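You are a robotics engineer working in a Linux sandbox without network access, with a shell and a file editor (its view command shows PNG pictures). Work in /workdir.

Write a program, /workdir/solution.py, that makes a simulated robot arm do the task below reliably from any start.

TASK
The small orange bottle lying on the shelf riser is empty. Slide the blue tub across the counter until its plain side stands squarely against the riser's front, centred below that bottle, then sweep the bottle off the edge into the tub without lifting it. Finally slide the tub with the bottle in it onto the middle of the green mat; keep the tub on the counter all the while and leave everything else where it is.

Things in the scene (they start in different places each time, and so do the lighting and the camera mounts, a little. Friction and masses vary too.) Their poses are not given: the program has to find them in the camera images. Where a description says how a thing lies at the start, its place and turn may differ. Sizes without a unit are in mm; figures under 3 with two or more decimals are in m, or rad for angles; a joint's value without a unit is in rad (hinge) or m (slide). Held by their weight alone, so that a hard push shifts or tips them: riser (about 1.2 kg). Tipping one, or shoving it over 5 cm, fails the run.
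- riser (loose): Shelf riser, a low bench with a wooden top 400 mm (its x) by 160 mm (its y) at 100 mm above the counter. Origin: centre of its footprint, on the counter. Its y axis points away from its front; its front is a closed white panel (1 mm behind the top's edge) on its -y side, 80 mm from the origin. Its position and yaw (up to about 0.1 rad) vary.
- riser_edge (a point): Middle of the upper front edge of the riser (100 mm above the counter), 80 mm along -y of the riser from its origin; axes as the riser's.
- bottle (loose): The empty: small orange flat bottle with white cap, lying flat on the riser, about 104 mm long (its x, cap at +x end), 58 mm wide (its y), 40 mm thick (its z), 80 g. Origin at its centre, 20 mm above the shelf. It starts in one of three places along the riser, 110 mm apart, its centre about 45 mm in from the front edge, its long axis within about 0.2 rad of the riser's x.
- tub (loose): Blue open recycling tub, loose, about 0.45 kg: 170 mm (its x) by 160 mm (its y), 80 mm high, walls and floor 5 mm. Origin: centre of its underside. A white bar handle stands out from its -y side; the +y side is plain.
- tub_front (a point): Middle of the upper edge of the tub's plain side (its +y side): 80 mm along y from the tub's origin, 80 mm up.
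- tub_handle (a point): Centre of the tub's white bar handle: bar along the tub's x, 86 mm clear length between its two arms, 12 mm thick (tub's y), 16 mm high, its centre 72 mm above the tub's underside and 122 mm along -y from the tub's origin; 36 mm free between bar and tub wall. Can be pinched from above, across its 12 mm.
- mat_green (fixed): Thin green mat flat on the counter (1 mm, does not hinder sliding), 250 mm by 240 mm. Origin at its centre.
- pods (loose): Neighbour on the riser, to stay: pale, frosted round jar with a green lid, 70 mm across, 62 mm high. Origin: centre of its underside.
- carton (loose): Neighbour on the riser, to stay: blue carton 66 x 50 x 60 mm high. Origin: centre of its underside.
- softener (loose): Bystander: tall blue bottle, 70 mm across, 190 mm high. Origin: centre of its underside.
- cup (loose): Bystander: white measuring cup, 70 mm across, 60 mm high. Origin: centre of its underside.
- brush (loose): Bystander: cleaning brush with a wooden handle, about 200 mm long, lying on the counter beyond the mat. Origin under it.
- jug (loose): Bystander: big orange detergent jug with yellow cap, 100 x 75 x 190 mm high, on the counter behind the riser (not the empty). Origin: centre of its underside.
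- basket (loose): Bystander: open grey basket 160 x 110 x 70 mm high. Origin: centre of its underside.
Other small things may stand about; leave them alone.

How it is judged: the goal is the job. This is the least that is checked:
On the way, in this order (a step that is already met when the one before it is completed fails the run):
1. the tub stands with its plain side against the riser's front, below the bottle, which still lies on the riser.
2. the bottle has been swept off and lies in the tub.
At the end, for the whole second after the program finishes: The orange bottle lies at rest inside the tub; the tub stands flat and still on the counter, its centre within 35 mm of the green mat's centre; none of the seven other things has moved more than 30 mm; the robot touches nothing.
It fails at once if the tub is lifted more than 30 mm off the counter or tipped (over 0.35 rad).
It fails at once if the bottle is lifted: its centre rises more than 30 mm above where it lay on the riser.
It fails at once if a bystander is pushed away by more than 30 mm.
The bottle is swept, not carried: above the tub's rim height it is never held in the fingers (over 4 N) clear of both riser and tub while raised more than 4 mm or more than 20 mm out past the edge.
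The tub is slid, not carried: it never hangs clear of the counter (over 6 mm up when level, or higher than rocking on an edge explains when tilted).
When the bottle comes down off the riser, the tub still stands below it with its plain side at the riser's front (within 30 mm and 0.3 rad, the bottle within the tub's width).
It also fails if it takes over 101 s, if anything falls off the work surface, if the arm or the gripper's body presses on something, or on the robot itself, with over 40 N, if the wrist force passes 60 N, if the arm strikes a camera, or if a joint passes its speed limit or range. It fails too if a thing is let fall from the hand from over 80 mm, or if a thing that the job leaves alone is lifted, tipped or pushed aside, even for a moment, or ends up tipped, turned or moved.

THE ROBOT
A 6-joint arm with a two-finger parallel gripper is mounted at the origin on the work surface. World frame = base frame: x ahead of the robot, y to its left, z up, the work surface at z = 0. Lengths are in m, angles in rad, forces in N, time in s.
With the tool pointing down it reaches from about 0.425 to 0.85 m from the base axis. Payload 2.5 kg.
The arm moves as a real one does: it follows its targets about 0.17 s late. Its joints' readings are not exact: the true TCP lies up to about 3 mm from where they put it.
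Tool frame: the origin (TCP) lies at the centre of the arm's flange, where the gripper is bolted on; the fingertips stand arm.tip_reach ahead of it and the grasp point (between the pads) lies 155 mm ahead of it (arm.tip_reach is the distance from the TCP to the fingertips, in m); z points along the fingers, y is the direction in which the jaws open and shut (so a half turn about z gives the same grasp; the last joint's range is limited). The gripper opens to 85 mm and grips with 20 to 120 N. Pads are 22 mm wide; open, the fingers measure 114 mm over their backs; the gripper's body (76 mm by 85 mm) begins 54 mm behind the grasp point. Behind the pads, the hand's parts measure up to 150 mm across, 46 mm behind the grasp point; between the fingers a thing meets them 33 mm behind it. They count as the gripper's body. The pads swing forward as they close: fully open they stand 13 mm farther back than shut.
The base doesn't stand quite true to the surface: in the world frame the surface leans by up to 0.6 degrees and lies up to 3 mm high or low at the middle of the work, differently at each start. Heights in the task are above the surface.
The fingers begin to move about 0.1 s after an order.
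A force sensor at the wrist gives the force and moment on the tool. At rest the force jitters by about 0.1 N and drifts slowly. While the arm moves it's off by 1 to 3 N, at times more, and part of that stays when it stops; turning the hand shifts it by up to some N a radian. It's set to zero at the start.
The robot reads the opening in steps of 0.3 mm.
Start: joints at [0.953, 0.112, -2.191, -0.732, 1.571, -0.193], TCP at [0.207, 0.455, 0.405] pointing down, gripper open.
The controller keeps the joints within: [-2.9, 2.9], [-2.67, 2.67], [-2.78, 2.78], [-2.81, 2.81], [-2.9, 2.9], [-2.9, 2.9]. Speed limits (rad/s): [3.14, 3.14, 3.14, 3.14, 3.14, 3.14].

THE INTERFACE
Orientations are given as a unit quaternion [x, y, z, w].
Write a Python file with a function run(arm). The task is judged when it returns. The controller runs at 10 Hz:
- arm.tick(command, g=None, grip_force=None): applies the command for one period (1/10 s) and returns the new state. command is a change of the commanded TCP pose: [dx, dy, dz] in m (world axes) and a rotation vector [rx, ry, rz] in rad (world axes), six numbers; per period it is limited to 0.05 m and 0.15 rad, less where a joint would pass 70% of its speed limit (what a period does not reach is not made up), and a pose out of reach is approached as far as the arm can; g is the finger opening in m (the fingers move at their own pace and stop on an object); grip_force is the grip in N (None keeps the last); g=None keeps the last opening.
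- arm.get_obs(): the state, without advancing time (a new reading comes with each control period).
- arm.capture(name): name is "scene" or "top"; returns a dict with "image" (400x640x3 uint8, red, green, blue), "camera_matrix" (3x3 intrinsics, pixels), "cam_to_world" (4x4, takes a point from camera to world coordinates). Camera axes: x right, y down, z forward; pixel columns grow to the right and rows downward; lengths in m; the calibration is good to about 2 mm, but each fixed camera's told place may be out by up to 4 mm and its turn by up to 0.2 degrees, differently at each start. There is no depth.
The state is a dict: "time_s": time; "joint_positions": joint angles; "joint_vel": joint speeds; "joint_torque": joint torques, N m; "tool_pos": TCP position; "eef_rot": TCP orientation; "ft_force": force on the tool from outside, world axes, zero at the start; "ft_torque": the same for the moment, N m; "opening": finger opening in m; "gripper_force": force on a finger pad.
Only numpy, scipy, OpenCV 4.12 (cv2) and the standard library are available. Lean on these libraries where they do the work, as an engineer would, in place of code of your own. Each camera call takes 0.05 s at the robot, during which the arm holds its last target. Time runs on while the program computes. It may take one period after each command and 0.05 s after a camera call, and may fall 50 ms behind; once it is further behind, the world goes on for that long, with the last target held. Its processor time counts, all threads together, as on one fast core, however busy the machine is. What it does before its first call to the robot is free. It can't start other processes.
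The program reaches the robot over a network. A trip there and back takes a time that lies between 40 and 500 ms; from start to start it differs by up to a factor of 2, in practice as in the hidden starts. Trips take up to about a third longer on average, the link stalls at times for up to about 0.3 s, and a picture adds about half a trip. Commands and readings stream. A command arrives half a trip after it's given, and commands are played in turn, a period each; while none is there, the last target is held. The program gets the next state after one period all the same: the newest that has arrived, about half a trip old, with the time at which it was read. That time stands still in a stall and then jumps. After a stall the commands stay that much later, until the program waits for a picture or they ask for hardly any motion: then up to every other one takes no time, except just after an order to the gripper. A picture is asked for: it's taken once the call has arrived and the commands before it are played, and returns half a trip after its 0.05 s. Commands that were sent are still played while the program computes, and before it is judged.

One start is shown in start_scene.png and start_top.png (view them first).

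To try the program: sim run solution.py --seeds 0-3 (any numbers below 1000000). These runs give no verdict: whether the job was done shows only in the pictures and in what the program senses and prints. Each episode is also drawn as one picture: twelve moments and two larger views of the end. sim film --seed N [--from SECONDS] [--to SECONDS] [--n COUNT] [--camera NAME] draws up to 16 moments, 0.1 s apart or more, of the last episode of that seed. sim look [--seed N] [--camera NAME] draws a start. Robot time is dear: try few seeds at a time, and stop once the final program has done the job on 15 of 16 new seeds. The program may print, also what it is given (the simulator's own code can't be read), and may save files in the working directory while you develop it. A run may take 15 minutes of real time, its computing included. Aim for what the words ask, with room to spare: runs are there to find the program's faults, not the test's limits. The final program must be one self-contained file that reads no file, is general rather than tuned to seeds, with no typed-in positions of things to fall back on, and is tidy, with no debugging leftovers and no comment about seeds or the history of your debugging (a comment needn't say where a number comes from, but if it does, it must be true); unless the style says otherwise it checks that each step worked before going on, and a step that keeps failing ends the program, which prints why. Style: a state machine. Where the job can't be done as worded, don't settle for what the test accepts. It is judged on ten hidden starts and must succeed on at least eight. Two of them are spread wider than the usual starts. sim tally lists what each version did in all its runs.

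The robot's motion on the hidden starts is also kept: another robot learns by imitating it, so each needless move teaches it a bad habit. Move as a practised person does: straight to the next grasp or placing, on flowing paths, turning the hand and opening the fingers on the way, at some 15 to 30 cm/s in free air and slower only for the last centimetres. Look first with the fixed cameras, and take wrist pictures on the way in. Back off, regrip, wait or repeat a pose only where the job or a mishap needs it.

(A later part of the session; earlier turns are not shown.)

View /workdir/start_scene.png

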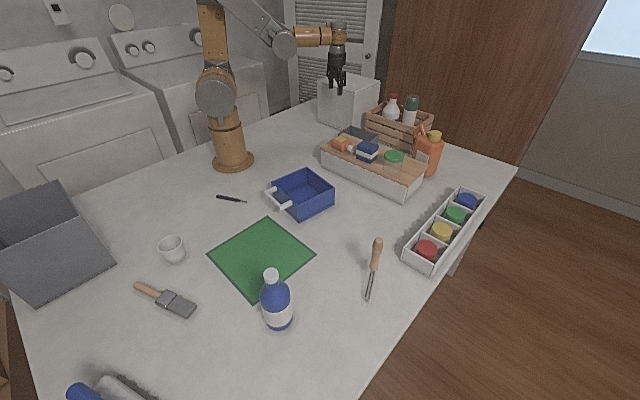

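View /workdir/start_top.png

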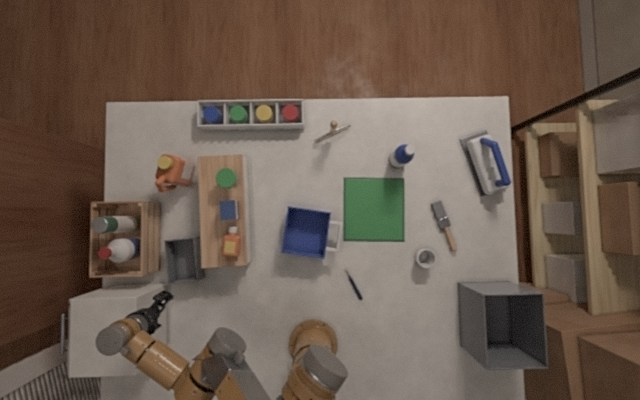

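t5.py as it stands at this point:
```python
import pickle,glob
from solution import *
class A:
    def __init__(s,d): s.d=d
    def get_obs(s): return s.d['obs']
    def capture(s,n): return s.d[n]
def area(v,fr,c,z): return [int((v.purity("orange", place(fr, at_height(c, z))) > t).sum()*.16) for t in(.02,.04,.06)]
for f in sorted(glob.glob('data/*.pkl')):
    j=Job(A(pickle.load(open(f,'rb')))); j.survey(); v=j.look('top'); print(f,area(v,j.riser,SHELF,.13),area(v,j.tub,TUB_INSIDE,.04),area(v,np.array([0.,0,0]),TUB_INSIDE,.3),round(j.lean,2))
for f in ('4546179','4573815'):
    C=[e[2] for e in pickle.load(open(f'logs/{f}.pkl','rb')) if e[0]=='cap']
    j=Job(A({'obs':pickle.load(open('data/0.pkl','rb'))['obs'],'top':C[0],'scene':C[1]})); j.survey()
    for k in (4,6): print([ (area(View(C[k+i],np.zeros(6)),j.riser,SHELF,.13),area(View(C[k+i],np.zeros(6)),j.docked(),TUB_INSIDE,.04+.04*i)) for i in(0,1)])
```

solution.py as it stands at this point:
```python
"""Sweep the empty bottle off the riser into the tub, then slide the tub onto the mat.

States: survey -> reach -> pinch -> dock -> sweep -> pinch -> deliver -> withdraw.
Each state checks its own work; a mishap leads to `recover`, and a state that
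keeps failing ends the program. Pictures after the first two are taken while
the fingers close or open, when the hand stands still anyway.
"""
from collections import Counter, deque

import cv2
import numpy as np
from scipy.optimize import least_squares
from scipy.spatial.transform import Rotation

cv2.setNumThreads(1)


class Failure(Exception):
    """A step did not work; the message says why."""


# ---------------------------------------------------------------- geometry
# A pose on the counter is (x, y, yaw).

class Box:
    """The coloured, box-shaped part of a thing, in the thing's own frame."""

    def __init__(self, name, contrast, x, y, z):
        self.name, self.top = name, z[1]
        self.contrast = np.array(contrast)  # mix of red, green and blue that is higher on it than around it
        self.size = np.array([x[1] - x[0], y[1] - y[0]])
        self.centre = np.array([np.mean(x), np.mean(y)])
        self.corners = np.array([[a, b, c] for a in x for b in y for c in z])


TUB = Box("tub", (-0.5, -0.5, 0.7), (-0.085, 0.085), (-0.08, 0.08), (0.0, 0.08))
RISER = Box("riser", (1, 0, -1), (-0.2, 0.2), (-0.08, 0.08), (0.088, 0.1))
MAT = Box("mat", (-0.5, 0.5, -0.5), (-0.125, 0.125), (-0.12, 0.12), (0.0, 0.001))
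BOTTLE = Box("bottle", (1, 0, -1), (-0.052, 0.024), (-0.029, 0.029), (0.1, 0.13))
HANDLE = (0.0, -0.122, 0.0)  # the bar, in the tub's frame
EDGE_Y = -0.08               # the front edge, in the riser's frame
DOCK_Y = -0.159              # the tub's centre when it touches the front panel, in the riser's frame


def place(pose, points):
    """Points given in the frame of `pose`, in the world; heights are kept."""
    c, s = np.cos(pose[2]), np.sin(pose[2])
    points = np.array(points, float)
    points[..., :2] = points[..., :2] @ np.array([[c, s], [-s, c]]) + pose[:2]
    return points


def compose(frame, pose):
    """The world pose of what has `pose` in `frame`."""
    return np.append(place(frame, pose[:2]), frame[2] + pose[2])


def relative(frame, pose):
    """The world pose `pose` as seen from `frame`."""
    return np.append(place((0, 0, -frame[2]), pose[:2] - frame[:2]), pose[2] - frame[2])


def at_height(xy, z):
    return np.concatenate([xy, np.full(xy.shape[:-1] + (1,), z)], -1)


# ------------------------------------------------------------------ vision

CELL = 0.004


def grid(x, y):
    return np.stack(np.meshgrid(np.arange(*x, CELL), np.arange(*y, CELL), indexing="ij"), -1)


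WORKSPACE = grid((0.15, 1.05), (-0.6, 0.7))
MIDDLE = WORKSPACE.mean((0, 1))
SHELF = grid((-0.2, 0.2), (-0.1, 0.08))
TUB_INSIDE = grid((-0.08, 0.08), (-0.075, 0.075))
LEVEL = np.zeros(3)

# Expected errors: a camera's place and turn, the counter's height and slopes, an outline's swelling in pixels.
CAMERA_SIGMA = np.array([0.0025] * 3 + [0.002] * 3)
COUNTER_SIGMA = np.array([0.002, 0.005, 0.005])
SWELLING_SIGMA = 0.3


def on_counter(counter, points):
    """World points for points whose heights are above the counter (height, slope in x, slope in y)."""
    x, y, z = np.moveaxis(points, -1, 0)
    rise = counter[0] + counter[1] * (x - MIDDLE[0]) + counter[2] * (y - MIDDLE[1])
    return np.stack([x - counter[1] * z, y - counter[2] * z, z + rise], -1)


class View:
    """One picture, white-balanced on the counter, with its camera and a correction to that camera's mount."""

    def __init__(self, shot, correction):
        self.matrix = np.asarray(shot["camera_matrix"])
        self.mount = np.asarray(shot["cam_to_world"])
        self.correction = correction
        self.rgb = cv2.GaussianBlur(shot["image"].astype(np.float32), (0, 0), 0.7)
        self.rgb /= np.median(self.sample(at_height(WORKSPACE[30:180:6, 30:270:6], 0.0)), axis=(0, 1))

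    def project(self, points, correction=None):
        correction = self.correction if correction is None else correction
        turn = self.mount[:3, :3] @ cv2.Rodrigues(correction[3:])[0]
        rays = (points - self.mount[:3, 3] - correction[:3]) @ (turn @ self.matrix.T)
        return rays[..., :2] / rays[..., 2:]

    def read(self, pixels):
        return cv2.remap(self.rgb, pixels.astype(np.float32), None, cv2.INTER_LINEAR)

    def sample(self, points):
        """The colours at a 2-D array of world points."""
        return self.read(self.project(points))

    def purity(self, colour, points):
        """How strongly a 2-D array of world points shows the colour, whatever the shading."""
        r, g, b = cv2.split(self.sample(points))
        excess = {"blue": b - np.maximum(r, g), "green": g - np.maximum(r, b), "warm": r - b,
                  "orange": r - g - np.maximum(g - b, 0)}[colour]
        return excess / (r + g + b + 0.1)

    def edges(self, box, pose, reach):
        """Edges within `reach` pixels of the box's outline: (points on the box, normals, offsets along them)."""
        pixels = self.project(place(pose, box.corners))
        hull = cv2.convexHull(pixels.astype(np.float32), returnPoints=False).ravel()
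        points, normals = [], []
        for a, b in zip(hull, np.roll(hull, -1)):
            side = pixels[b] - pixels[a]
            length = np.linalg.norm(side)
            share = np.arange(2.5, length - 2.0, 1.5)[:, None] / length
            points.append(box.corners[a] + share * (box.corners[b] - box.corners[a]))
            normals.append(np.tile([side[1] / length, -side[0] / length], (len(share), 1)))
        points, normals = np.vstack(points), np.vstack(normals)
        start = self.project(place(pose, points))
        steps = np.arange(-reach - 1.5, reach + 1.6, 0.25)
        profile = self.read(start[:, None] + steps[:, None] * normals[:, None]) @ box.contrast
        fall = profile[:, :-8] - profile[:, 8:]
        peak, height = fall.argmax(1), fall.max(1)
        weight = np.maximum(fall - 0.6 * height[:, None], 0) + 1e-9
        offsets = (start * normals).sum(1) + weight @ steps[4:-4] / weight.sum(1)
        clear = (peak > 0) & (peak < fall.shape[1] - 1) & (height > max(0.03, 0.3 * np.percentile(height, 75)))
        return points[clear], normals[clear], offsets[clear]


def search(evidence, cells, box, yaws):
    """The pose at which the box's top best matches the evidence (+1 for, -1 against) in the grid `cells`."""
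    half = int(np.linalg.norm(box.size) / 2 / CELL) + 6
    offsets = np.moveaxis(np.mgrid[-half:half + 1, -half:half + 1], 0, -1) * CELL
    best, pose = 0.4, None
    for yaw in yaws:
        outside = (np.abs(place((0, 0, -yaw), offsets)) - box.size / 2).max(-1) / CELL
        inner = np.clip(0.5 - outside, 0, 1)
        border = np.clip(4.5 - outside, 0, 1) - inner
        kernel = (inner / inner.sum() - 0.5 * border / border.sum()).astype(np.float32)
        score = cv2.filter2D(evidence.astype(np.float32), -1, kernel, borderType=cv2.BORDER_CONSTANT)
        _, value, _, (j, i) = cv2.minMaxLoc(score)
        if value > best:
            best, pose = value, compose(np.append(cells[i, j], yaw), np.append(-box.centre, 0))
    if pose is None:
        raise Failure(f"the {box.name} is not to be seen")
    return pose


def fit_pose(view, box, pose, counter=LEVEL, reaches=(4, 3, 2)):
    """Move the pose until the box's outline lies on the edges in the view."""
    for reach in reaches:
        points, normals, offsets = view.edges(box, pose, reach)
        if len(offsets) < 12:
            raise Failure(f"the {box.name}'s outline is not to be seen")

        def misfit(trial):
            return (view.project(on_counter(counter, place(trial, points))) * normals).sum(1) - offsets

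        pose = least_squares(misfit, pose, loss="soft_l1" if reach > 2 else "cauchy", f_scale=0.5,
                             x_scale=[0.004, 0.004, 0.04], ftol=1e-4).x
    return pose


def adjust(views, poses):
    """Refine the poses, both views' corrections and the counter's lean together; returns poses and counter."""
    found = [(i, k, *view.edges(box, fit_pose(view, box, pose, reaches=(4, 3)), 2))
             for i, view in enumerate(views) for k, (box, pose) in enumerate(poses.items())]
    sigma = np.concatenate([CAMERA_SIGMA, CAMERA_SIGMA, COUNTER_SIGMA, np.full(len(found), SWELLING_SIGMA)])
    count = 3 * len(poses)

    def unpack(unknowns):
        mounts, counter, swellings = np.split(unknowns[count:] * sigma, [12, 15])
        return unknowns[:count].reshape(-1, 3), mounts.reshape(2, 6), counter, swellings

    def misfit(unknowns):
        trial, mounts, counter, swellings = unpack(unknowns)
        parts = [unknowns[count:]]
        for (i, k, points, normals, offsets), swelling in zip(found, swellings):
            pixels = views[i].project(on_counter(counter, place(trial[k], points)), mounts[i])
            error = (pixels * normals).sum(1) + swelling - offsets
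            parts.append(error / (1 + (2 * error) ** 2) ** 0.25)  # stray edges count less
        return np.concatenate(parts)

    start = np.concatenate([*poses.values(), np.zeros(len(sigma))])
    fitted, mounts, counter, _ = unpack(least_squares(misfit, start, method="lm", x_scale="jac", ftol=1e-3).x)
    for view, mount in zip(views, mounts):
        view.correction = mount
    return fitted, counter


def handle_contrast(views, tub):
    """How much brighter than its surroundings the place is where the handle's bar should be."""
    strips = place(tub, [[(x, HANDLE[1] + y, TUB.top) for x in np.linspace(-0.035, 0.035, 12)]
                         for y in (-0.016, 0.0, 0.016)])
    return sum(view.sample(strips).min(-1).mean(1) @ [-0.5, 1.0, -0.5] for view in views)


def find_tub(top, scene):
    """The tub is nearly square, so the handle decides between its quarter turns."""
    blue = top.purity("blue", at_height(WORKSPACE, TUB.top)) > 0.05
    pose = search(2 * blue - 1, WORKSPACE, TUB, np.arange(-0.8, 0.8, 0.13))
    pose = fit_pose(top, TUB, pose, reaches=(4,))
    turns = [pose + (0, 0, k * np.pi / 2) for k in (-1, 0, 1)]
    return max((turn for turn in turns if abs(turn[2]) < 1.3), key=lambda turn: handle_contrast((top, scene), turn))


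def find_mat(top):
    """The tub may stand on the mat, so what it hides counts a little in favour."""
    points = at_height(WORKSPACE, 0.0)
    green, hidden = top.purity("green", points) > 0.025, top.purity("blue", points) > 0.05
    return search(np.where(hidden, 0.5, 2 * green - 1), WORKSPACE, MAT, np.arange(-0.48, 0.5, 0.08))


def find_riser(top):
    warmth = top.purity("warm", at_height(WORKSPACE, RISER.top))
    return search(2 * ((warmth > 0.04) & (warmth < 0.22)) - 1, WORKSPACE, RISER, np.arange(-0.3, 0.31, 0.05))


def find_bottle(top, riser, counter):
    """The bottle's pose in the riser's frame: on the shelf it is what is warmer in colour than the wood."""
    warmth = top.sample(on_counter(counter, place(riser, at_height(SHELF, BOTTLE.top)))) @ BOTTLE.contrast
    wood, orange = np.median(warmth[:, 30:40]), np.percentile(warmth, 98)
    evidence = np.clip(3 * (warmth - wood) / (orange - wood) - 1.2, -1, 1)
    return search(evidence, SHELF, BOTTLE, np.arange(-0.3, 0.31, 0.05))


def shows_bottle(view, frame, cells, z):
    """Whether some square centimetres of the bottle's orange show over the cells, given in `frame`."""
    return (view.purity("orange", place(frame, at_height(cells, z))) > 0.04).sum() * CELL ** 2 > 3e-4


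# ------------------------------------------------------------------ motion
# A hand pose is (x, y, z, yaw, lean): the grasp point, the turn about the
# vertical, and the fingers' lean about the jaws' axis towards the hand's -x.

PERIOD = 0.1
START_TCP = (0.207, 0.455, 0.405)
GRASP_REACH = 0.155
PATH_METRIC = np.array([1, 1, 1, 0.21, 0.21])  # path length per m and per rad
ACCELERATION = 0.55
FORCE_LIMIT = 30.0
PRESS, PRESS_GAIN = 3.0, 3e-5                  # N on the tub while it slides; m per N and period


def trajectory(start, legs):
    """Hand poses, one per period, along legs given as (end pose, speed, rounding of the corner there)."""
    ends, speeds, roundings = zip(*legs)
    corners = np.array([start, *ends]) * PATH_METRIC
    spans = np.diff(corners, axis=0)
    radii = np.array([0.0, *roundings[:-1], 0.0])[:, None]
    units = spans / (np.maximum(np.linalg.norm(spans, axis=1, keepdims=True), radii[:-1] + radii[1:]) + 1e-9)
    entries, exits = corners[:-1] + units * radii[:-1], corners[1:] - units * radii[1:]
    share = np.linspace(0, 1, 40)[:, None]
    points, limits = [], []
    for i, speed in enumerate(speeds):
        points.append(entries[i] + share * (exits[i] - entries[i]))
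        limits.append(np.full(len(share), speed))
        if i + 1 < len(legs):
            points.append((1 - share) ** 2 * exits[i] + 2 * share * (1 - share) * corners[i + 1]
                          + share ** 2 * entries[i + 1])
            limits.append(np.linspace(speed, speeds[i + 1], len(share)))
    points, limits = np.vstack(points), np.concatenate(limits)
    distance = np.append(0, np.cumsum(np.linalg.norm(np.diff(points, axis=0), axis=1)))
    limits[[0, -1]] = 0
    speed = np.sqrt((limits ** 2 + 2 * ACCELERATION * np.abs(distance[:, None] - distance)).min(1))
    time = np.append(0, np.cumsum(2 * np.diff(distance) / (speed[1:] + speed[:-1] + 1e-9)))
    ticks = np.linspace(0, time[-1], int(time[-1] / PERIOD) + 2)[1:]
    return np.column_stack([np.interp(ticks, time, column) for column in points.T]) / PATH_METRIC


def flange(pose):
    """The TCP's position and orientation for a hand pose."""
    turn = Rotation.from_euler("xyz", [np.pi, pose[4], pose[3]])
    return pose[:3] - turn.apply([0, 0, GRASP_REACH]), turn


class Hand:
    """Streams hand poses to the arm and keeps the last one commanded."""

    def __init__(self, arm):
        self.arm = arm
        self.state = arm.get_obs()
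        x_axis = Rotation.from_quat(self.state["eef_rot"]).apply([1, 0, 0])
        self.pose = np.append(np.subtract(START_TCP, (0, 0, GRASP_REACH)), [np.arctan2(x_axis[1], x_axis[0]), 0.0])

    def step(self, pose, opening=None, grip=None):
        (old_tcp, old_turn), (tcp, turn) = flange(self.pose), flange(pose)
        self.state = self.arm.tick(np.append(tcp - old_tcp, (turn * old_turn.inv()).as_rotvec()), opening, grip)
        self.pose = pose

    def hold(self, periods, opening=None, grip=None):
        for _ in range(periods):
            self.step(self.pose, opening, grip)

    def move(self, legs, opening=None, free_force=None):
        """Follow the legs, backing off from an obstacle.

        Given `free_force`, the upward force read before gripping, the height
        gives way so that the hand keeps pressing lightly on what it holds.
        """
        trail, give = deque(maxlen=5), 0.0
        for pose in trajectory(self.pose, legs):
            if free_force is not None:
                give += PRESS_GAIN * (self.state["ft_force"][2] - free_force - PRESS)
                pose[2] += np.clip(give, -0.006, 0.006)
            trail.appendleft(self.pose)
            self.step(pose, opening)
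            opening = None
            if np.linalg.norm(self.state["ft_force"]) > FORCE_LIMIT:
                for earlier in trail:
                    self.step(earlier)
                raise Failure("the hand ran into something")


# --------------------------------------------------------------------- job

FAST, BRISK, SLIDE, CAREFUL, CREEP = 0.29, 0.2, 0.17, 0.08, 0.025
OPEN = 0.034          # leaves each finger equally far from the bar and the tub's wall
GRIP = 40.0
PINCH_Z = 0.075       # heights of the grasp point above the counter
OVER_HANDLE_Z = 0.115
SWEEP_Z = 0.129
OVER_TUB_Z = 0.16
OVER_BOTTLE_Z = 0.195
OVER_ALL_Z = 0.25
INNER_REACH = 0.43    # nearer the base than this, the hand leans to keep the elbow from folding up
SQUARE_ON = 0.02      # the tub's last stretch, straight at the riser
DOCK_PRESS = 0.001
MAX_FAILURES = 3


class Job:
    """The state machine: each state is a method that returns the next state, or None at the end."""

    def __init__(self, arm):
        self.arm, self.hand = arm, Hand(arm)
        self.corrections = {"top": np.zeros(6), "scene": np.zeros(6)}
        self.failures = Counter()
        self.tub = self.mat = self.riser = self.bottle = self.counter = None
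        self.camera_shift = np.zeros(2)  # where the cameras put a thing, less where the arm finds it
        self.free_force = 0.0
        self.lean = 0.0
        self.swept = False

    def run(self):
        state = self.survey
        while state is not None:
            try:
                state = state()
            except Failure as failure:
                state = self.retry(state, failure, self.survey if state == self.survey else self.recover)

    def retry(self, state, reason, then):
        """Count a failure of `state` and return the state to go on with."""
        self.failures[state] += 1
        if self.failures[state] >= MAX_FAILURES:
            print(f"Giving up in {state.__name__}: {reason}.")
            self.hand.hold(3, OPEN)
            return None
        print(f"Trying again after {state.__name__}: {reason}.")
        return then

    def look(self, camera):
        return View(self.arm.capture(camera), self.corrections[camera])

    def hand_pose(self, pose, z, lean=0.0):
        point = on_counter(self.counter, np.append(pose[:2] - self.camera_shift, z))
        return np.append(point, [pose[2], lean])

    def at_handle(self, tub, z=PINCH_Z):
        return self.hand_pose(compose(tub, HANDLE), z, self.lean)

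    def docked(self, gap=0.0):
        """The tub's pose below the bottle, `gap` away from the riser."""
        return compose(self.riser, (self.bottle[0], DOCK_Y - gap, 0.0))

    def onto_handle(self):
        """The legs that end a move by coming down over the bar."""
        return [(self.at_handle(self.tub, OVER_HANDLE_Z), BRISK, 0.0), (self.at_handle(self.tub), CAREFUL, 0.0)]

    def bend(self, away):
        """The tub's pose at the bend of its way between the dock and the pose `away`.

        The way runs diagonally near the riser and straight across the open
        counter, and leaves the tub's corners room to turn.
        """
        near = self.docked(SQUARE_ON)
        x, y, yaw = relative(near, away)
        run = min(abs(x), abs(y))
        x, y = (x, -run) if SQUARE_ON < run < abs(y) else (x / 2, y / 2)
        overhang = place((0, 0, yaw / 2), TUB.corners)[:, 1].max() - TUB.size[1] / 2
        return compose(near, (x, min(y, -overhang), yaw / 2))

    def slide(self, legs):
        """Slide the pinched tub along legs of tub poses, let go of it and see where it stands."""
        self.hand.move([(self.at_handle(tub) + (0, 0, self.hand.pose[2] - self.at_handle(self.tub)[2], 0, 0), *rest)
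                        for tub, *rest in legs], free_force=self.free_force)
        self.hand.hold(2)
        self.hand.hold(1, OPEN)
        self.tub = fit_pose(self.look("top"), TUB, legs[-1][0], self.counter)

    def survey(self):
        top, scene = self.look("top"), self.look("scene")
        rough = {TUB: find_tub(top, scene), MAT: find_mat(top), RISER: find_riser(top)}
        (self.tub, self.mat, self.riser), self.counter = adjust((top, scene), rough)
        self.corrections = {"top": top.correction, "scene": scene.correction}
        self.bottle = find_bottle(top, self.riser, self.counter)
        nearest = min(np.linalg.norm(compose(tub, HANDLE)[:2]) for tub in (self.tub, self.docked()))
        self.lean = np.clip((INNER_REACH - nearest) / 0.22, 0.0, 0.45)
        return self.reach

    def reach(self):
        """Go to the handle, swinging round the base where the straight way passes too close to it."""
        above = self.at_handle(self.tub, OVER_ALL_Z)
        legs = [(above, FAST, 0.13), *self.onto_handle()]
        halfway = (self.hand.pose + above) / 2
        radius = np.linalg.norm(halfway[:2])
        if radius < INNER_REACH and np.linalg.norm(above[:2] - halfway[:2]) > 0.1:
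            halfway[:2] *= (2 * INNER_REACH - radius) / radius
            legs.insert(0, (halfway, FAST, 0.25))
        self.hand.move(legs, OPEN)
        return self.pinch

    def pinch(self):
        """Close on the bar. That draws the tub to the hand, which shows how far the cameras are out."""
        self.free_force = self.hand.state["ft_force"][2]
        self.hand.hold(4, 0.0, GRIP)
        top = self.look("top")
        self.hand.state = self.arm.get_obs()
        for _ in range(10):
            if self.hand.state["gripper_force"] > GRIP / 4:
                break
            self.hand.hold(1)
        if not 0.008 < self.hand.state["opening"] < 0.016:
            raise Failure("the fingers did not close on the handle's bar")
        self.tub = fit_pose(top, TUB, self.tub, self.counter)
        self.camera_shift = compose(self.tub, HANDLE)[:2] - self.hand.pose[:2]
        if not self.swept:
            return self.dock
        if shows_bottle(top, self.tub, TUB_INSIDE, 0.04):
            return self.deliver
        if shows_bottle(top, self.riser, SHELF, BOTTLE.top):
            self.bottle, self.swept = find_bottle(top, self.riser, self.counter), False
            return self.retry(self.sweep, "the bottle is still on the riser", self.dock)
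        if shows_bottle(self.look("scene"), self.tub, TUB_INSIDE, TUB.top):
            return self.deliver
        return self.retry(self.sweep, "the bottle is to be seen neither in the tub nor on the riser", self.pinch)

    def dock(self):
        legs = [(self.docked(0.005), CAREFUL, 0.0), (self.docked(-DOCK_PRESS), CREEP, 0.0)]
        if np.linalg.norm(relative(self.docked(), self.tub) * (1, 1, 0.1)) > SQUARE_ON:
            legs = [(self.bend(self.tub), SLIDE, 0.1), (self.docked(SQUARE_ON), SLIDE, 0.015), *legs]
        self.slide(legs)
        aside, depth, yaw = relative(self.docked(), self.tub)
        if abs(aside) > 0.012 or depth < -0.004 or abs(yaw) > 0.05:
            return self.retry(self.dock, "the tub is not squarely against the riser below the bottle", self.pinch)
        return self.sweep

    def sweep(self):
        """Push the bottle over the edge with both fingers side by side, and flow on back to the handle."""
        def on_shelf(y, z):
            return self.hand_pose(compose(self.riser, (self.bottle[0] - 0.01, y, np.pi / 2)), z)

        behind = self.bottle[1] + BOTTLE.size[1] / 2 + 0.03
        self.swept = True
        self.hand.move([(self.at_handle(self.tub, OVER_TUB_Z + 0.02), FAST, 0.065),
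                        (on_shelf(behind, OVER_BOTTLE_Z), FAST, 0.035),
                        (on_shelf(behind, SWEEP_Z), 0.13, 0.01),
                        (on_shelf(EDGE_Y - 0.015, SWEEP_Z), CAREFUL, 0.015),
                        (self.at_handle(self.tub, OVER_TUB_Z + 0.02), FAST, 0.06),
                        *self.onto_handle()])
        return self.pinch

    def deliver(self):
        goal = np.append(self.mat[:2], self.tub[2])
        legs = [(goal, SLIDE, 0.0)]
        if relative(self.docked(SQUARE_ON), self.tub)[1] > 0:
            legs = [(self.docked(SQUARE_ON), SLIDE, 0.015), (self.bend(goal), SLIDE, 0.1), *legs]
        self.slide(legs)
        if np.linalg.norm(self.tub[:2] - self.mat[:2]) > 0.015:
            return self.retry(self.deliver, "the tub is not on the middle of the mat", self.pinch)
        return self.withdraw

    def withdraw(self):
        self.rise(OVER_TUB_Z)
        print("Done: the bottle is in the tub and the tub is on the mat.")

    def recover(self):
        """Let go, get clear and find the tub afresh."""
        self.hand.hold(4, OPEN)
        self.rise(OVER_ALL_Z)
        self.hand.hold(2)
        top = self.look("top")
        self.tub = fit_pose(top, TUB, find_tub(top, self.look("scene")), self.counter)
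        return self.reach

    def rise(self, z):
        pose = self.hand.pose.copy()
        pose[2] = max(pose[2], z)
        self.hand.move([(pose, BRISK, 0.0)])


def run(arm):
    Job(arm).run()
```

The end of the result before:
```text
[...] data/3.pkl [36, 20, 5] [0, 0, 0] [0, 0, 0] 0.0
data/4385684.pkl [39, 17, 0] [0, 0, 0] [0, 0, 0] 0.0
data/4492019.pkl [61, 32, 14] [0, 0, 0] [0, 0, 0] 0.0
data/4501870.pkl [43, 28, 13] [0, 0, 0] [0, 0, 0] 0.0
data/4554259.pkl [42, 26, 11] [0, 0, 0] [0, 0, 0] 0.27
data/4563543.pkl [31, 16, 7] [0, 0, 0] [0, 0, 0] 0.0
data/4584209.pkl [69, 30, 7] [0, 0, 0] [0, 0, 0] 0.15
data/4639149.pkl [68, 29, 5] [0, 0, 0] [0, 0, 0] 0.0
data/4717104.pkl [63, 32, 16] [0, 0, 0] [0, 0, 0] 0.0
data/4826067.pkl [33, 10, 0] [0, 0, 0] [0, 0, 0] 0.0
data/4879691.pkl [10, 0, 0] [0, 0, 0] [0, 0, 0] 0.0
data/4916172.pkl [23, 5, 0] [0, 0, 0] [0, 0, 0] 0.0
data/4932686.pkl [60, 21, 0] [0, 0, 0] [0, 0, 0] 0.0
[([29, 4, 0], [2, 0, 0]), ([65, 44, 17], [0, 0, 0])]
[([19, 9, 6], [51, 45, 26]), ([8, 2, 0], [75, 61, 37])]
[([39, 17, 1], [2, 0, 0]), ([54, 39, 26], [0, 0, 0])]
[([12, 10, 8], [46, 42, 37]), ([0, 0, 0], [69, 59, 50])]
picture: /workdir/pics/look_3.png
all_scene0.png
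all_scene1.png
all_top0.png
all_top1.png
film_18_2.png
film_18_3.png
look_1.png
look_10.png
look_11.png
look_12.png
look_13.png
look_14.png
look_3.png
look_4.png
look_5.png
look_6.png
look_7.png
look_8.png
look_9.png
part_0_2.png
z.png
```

```bash
cd /workdir; cat > t6.py <<'E'
exec(open('t5.py').read().split('def area')[0])
np.set_printoptions(precision=2,suppress=True,linewidth=200)
def st(c):
    r,g,b=c.reshape(-1,3).T; return np.array([np.median((r-b)/(r+g+b+.1)),np.median((r-g)/(r+g+b+.1)),np.median((r-g)/(r-b)),np.median(r-b)])
for f in sorted(glob.glob('data/*.pkl')):
    j=Job(A(pickle.load(open(f,'rb')))); j.survey(); v=j.look('top'); b=compose(j.riser,j.bottle)
    c=v.sample(place(b,at_height(grid((-.045,.02),(-.025,.025)),.13))).reshape(-1,3); k=c[:,0]-c[:,1]
    a=v.rgb[330:400,60:360].reshape(-1,3); a=a[(a[:,0]-a[:,2])/a.sum(1)>.15]
    print(f[5:].ljust(12),'bottle',st(c[k>np.median(k)]),'wood',st(v.sample(place(j.riser,at_height(SHELF[:,30:40],.1)))),'arm',st(a))
E
python3 t6.py
```

```text
0.pkl        bottle [0.16 0.1  0.61 0.42] wood [0.08 0.04 0.47 0.25] arm [0.16 0.07 0.44 0.3 ]
1.pkl        bottle [0.17 0.1  0.59 0.42] wood [0.09 0.04 0.39 0.26] arm [0.17 0.07 0.42 0.31]
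2.pkl        bottle [0.16 0.1  0.59 0.42] wood [0.08 0.04 0.52 0.24] arm [0.16 0.07 0.44 0.33]
3.pkl        bottle [0.19 0.12 0.65 0.46] wood [0.1  0.05 0.45 0.25] arm [0.17 0.08 0.48 0.31]
4385684.pkl  bottle [0.19 0.11 0.62 0.45] wood [0.1  0.05 0.48 0.27] arm [0.17 0.08 0.46 0.32]
4492019.pkl  bottle [0.18 0.12 0.65 0.45] wood [0.11 0.06 0.53 0.3 ] arm [0.17 0.08 0.47 0.3 ]
4501870.pkl  bottle [0.18 0.12 0.68 0.42] wood [0.09 0.04 0.47 0.21] arm [0.16 0.08 0.49 0.29]
4554259.pkl  bottle [0.18 0.12 0.65 0.41] wood [0.11 0.05 0.47 0.27] arm [0.17 0.08 0.44 0.31]
4563543.pkl  bottle [0.19 0.12 0.62 0.46] wood [0.09 0.04 0.41 0.22] arm [0.16 0.07 0.42 0.3 ]
4584209.pkl  bottle [0.19 0.12 0.66 0.49] wood [0.1  0.05 0.53 0.22] arm [0.17 0.08 0.49 0.33]
4639149.pkl  bottle [0.17 0.11 0.66 0.45] wood [0.08 0.04 0.54 0.22] arm [0.16 0.07 0.45 0.31]
4717104.pkl  bottle [0.19 0.13 0.67 0.46] wood [0.11 0.05 0.49 0.23] arm [0.18 0.09 0.47 0.31]
4826067.pkl  bottle [0.15 0.09 0.6  0.39] wood [0.08 0.04 0.48 0.22] arm [0.16 0.07 0.43 0.31]
4879691.pkl  bottle [0.16 0.09 0.56 0.4 ] wood [0.08 0.02 0.31 0.23] arm [0.16 0.06 0.39 0.3 ]
4916172.pkl  bottle [0.14 0.08 0.58 0.38] wood [0.08 0.03 0.38 0.22] arm [0.15 0.06 0.38 0.32]
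4932686.pkl  bottle [0.14 0.09 0.63 0.37] wood [0.06 0.03 0.55 0.2 ] arm [0.15 0.07 0.47 0.31]
```

```bash
cd /workdir; python3 - <<'E'
s=open('solution.py').read()
s=s.replace('''"warm": r - b,
                  "orange": r - g - np.maximum(g - b, 0)}[colour]''','''"warm": r - b, "red": r - g}[colour]''')
s=s.replace('''    """Whether some square centimetres of the bottle's orange show over the cells, given in `frame`."""
    return (view.purity("orange", place(frame, at_height(cells, z))) > 0.04).sum() * CELL ** 2 > 3e-4
''','''    """Whether the bottle's orange, deeper than the wood's and redder than the arm's, shows over `cells` in `frame`."""
    points = place(frame, at_height(cells, z))
    warm, red = view.purity("warm", points), view.purity("red", points)
    return ((warm > 0.12) & (red > 0.53 * warm)).sum() * CELL ** 2 > 6e-4
''')
a=s.index("        if shows_bottle(top, self.tub, TUB_INSIDE, 0.04):"); b=s.index("    def dock(self):")
s=s[:a]+'''        if (shows_bottle(top, self.tub, TUB_INSIDE, TUB.top / 2)
                or shows_bottle(self.look("scene"), self.tub, TUB_INSIDE, TUB.top)):
            return self.deliver
        if shows_bottle(top, self.riser, SHELF, BOTTLE.top):
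            self.bottle, self.swept = find_bottle(top, self.riser, self.counter), False
            return self.retry(self.sweep, "the bottle is still on the riser", self.dock)
        return self.retry(self.sweep, "the bottle is to be seen neither in the tub nor on the riser", self.pinch)

'''+s[b:]
open('solution.py','w').write(s)
t=open('t5.py').read()
t=t.replace(t[t.index('def area'):t.index('for f in sorted')],'''def area(v,fr,c,z):
    p=place(fr,at_height(c,z)); w,r=v.purity('warm',p),v.purity('red',p); return int(((w>.12)&(r>.53*w)).sum()*.16)
''')
open('t5.py','w').write(t)
E
python3 t5.py; python3 - <<'E'
import cv2,numpy as np
ims=[cv2.resize(cv2.imread(f'/workdir/pics/look_{i}.png'),(480,300)) for i in range(3,15)]
for i,m in enumerate(ims): cv2.putText(m,str(i+4),(5,25),0,.8,(0,0,255),2)
cv2.imwrite('/workdir/pics/z.png',np.vstack([np.hstack(ims[i:i+4]) for i in (0,4,8)]))
E
```

View /workdir/pics/z.png

```text
data/0.pkl 36 0 0 0.0
data/1.pkl 34 0 0 0.0
data/2.pkl 48 0 0 0.03
data/3.pkl 48 0 1 0.0
data/4385684.pkl 50 0 0 0.0
data/4492019.pkl 72 0 0 0.0
data/4501870.pkl 47 0 0 0.0
data/4554259.pkl 55 0 0 0.27
data/4563543.pkl 38 0 0 0.0
data/4584209.pkl 81 0 0 0.15
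data/4639149.pkl 51 0 0 0.0
data/4717104.pkl 60 0 0 0.0
data/4826067.pkl 33 0 0 0.0
data/4879691.pkl 20 0 0 0.0
data/4916172.pkl 25 0 0 0.0
data/4932686.pkl 31 0 0 0.0
[(33, 0), (59, 0)]
[(0, 21), (0, 34)]
[(24, 0), (52, 0)]
[(0, 9), (0, 27)]
```

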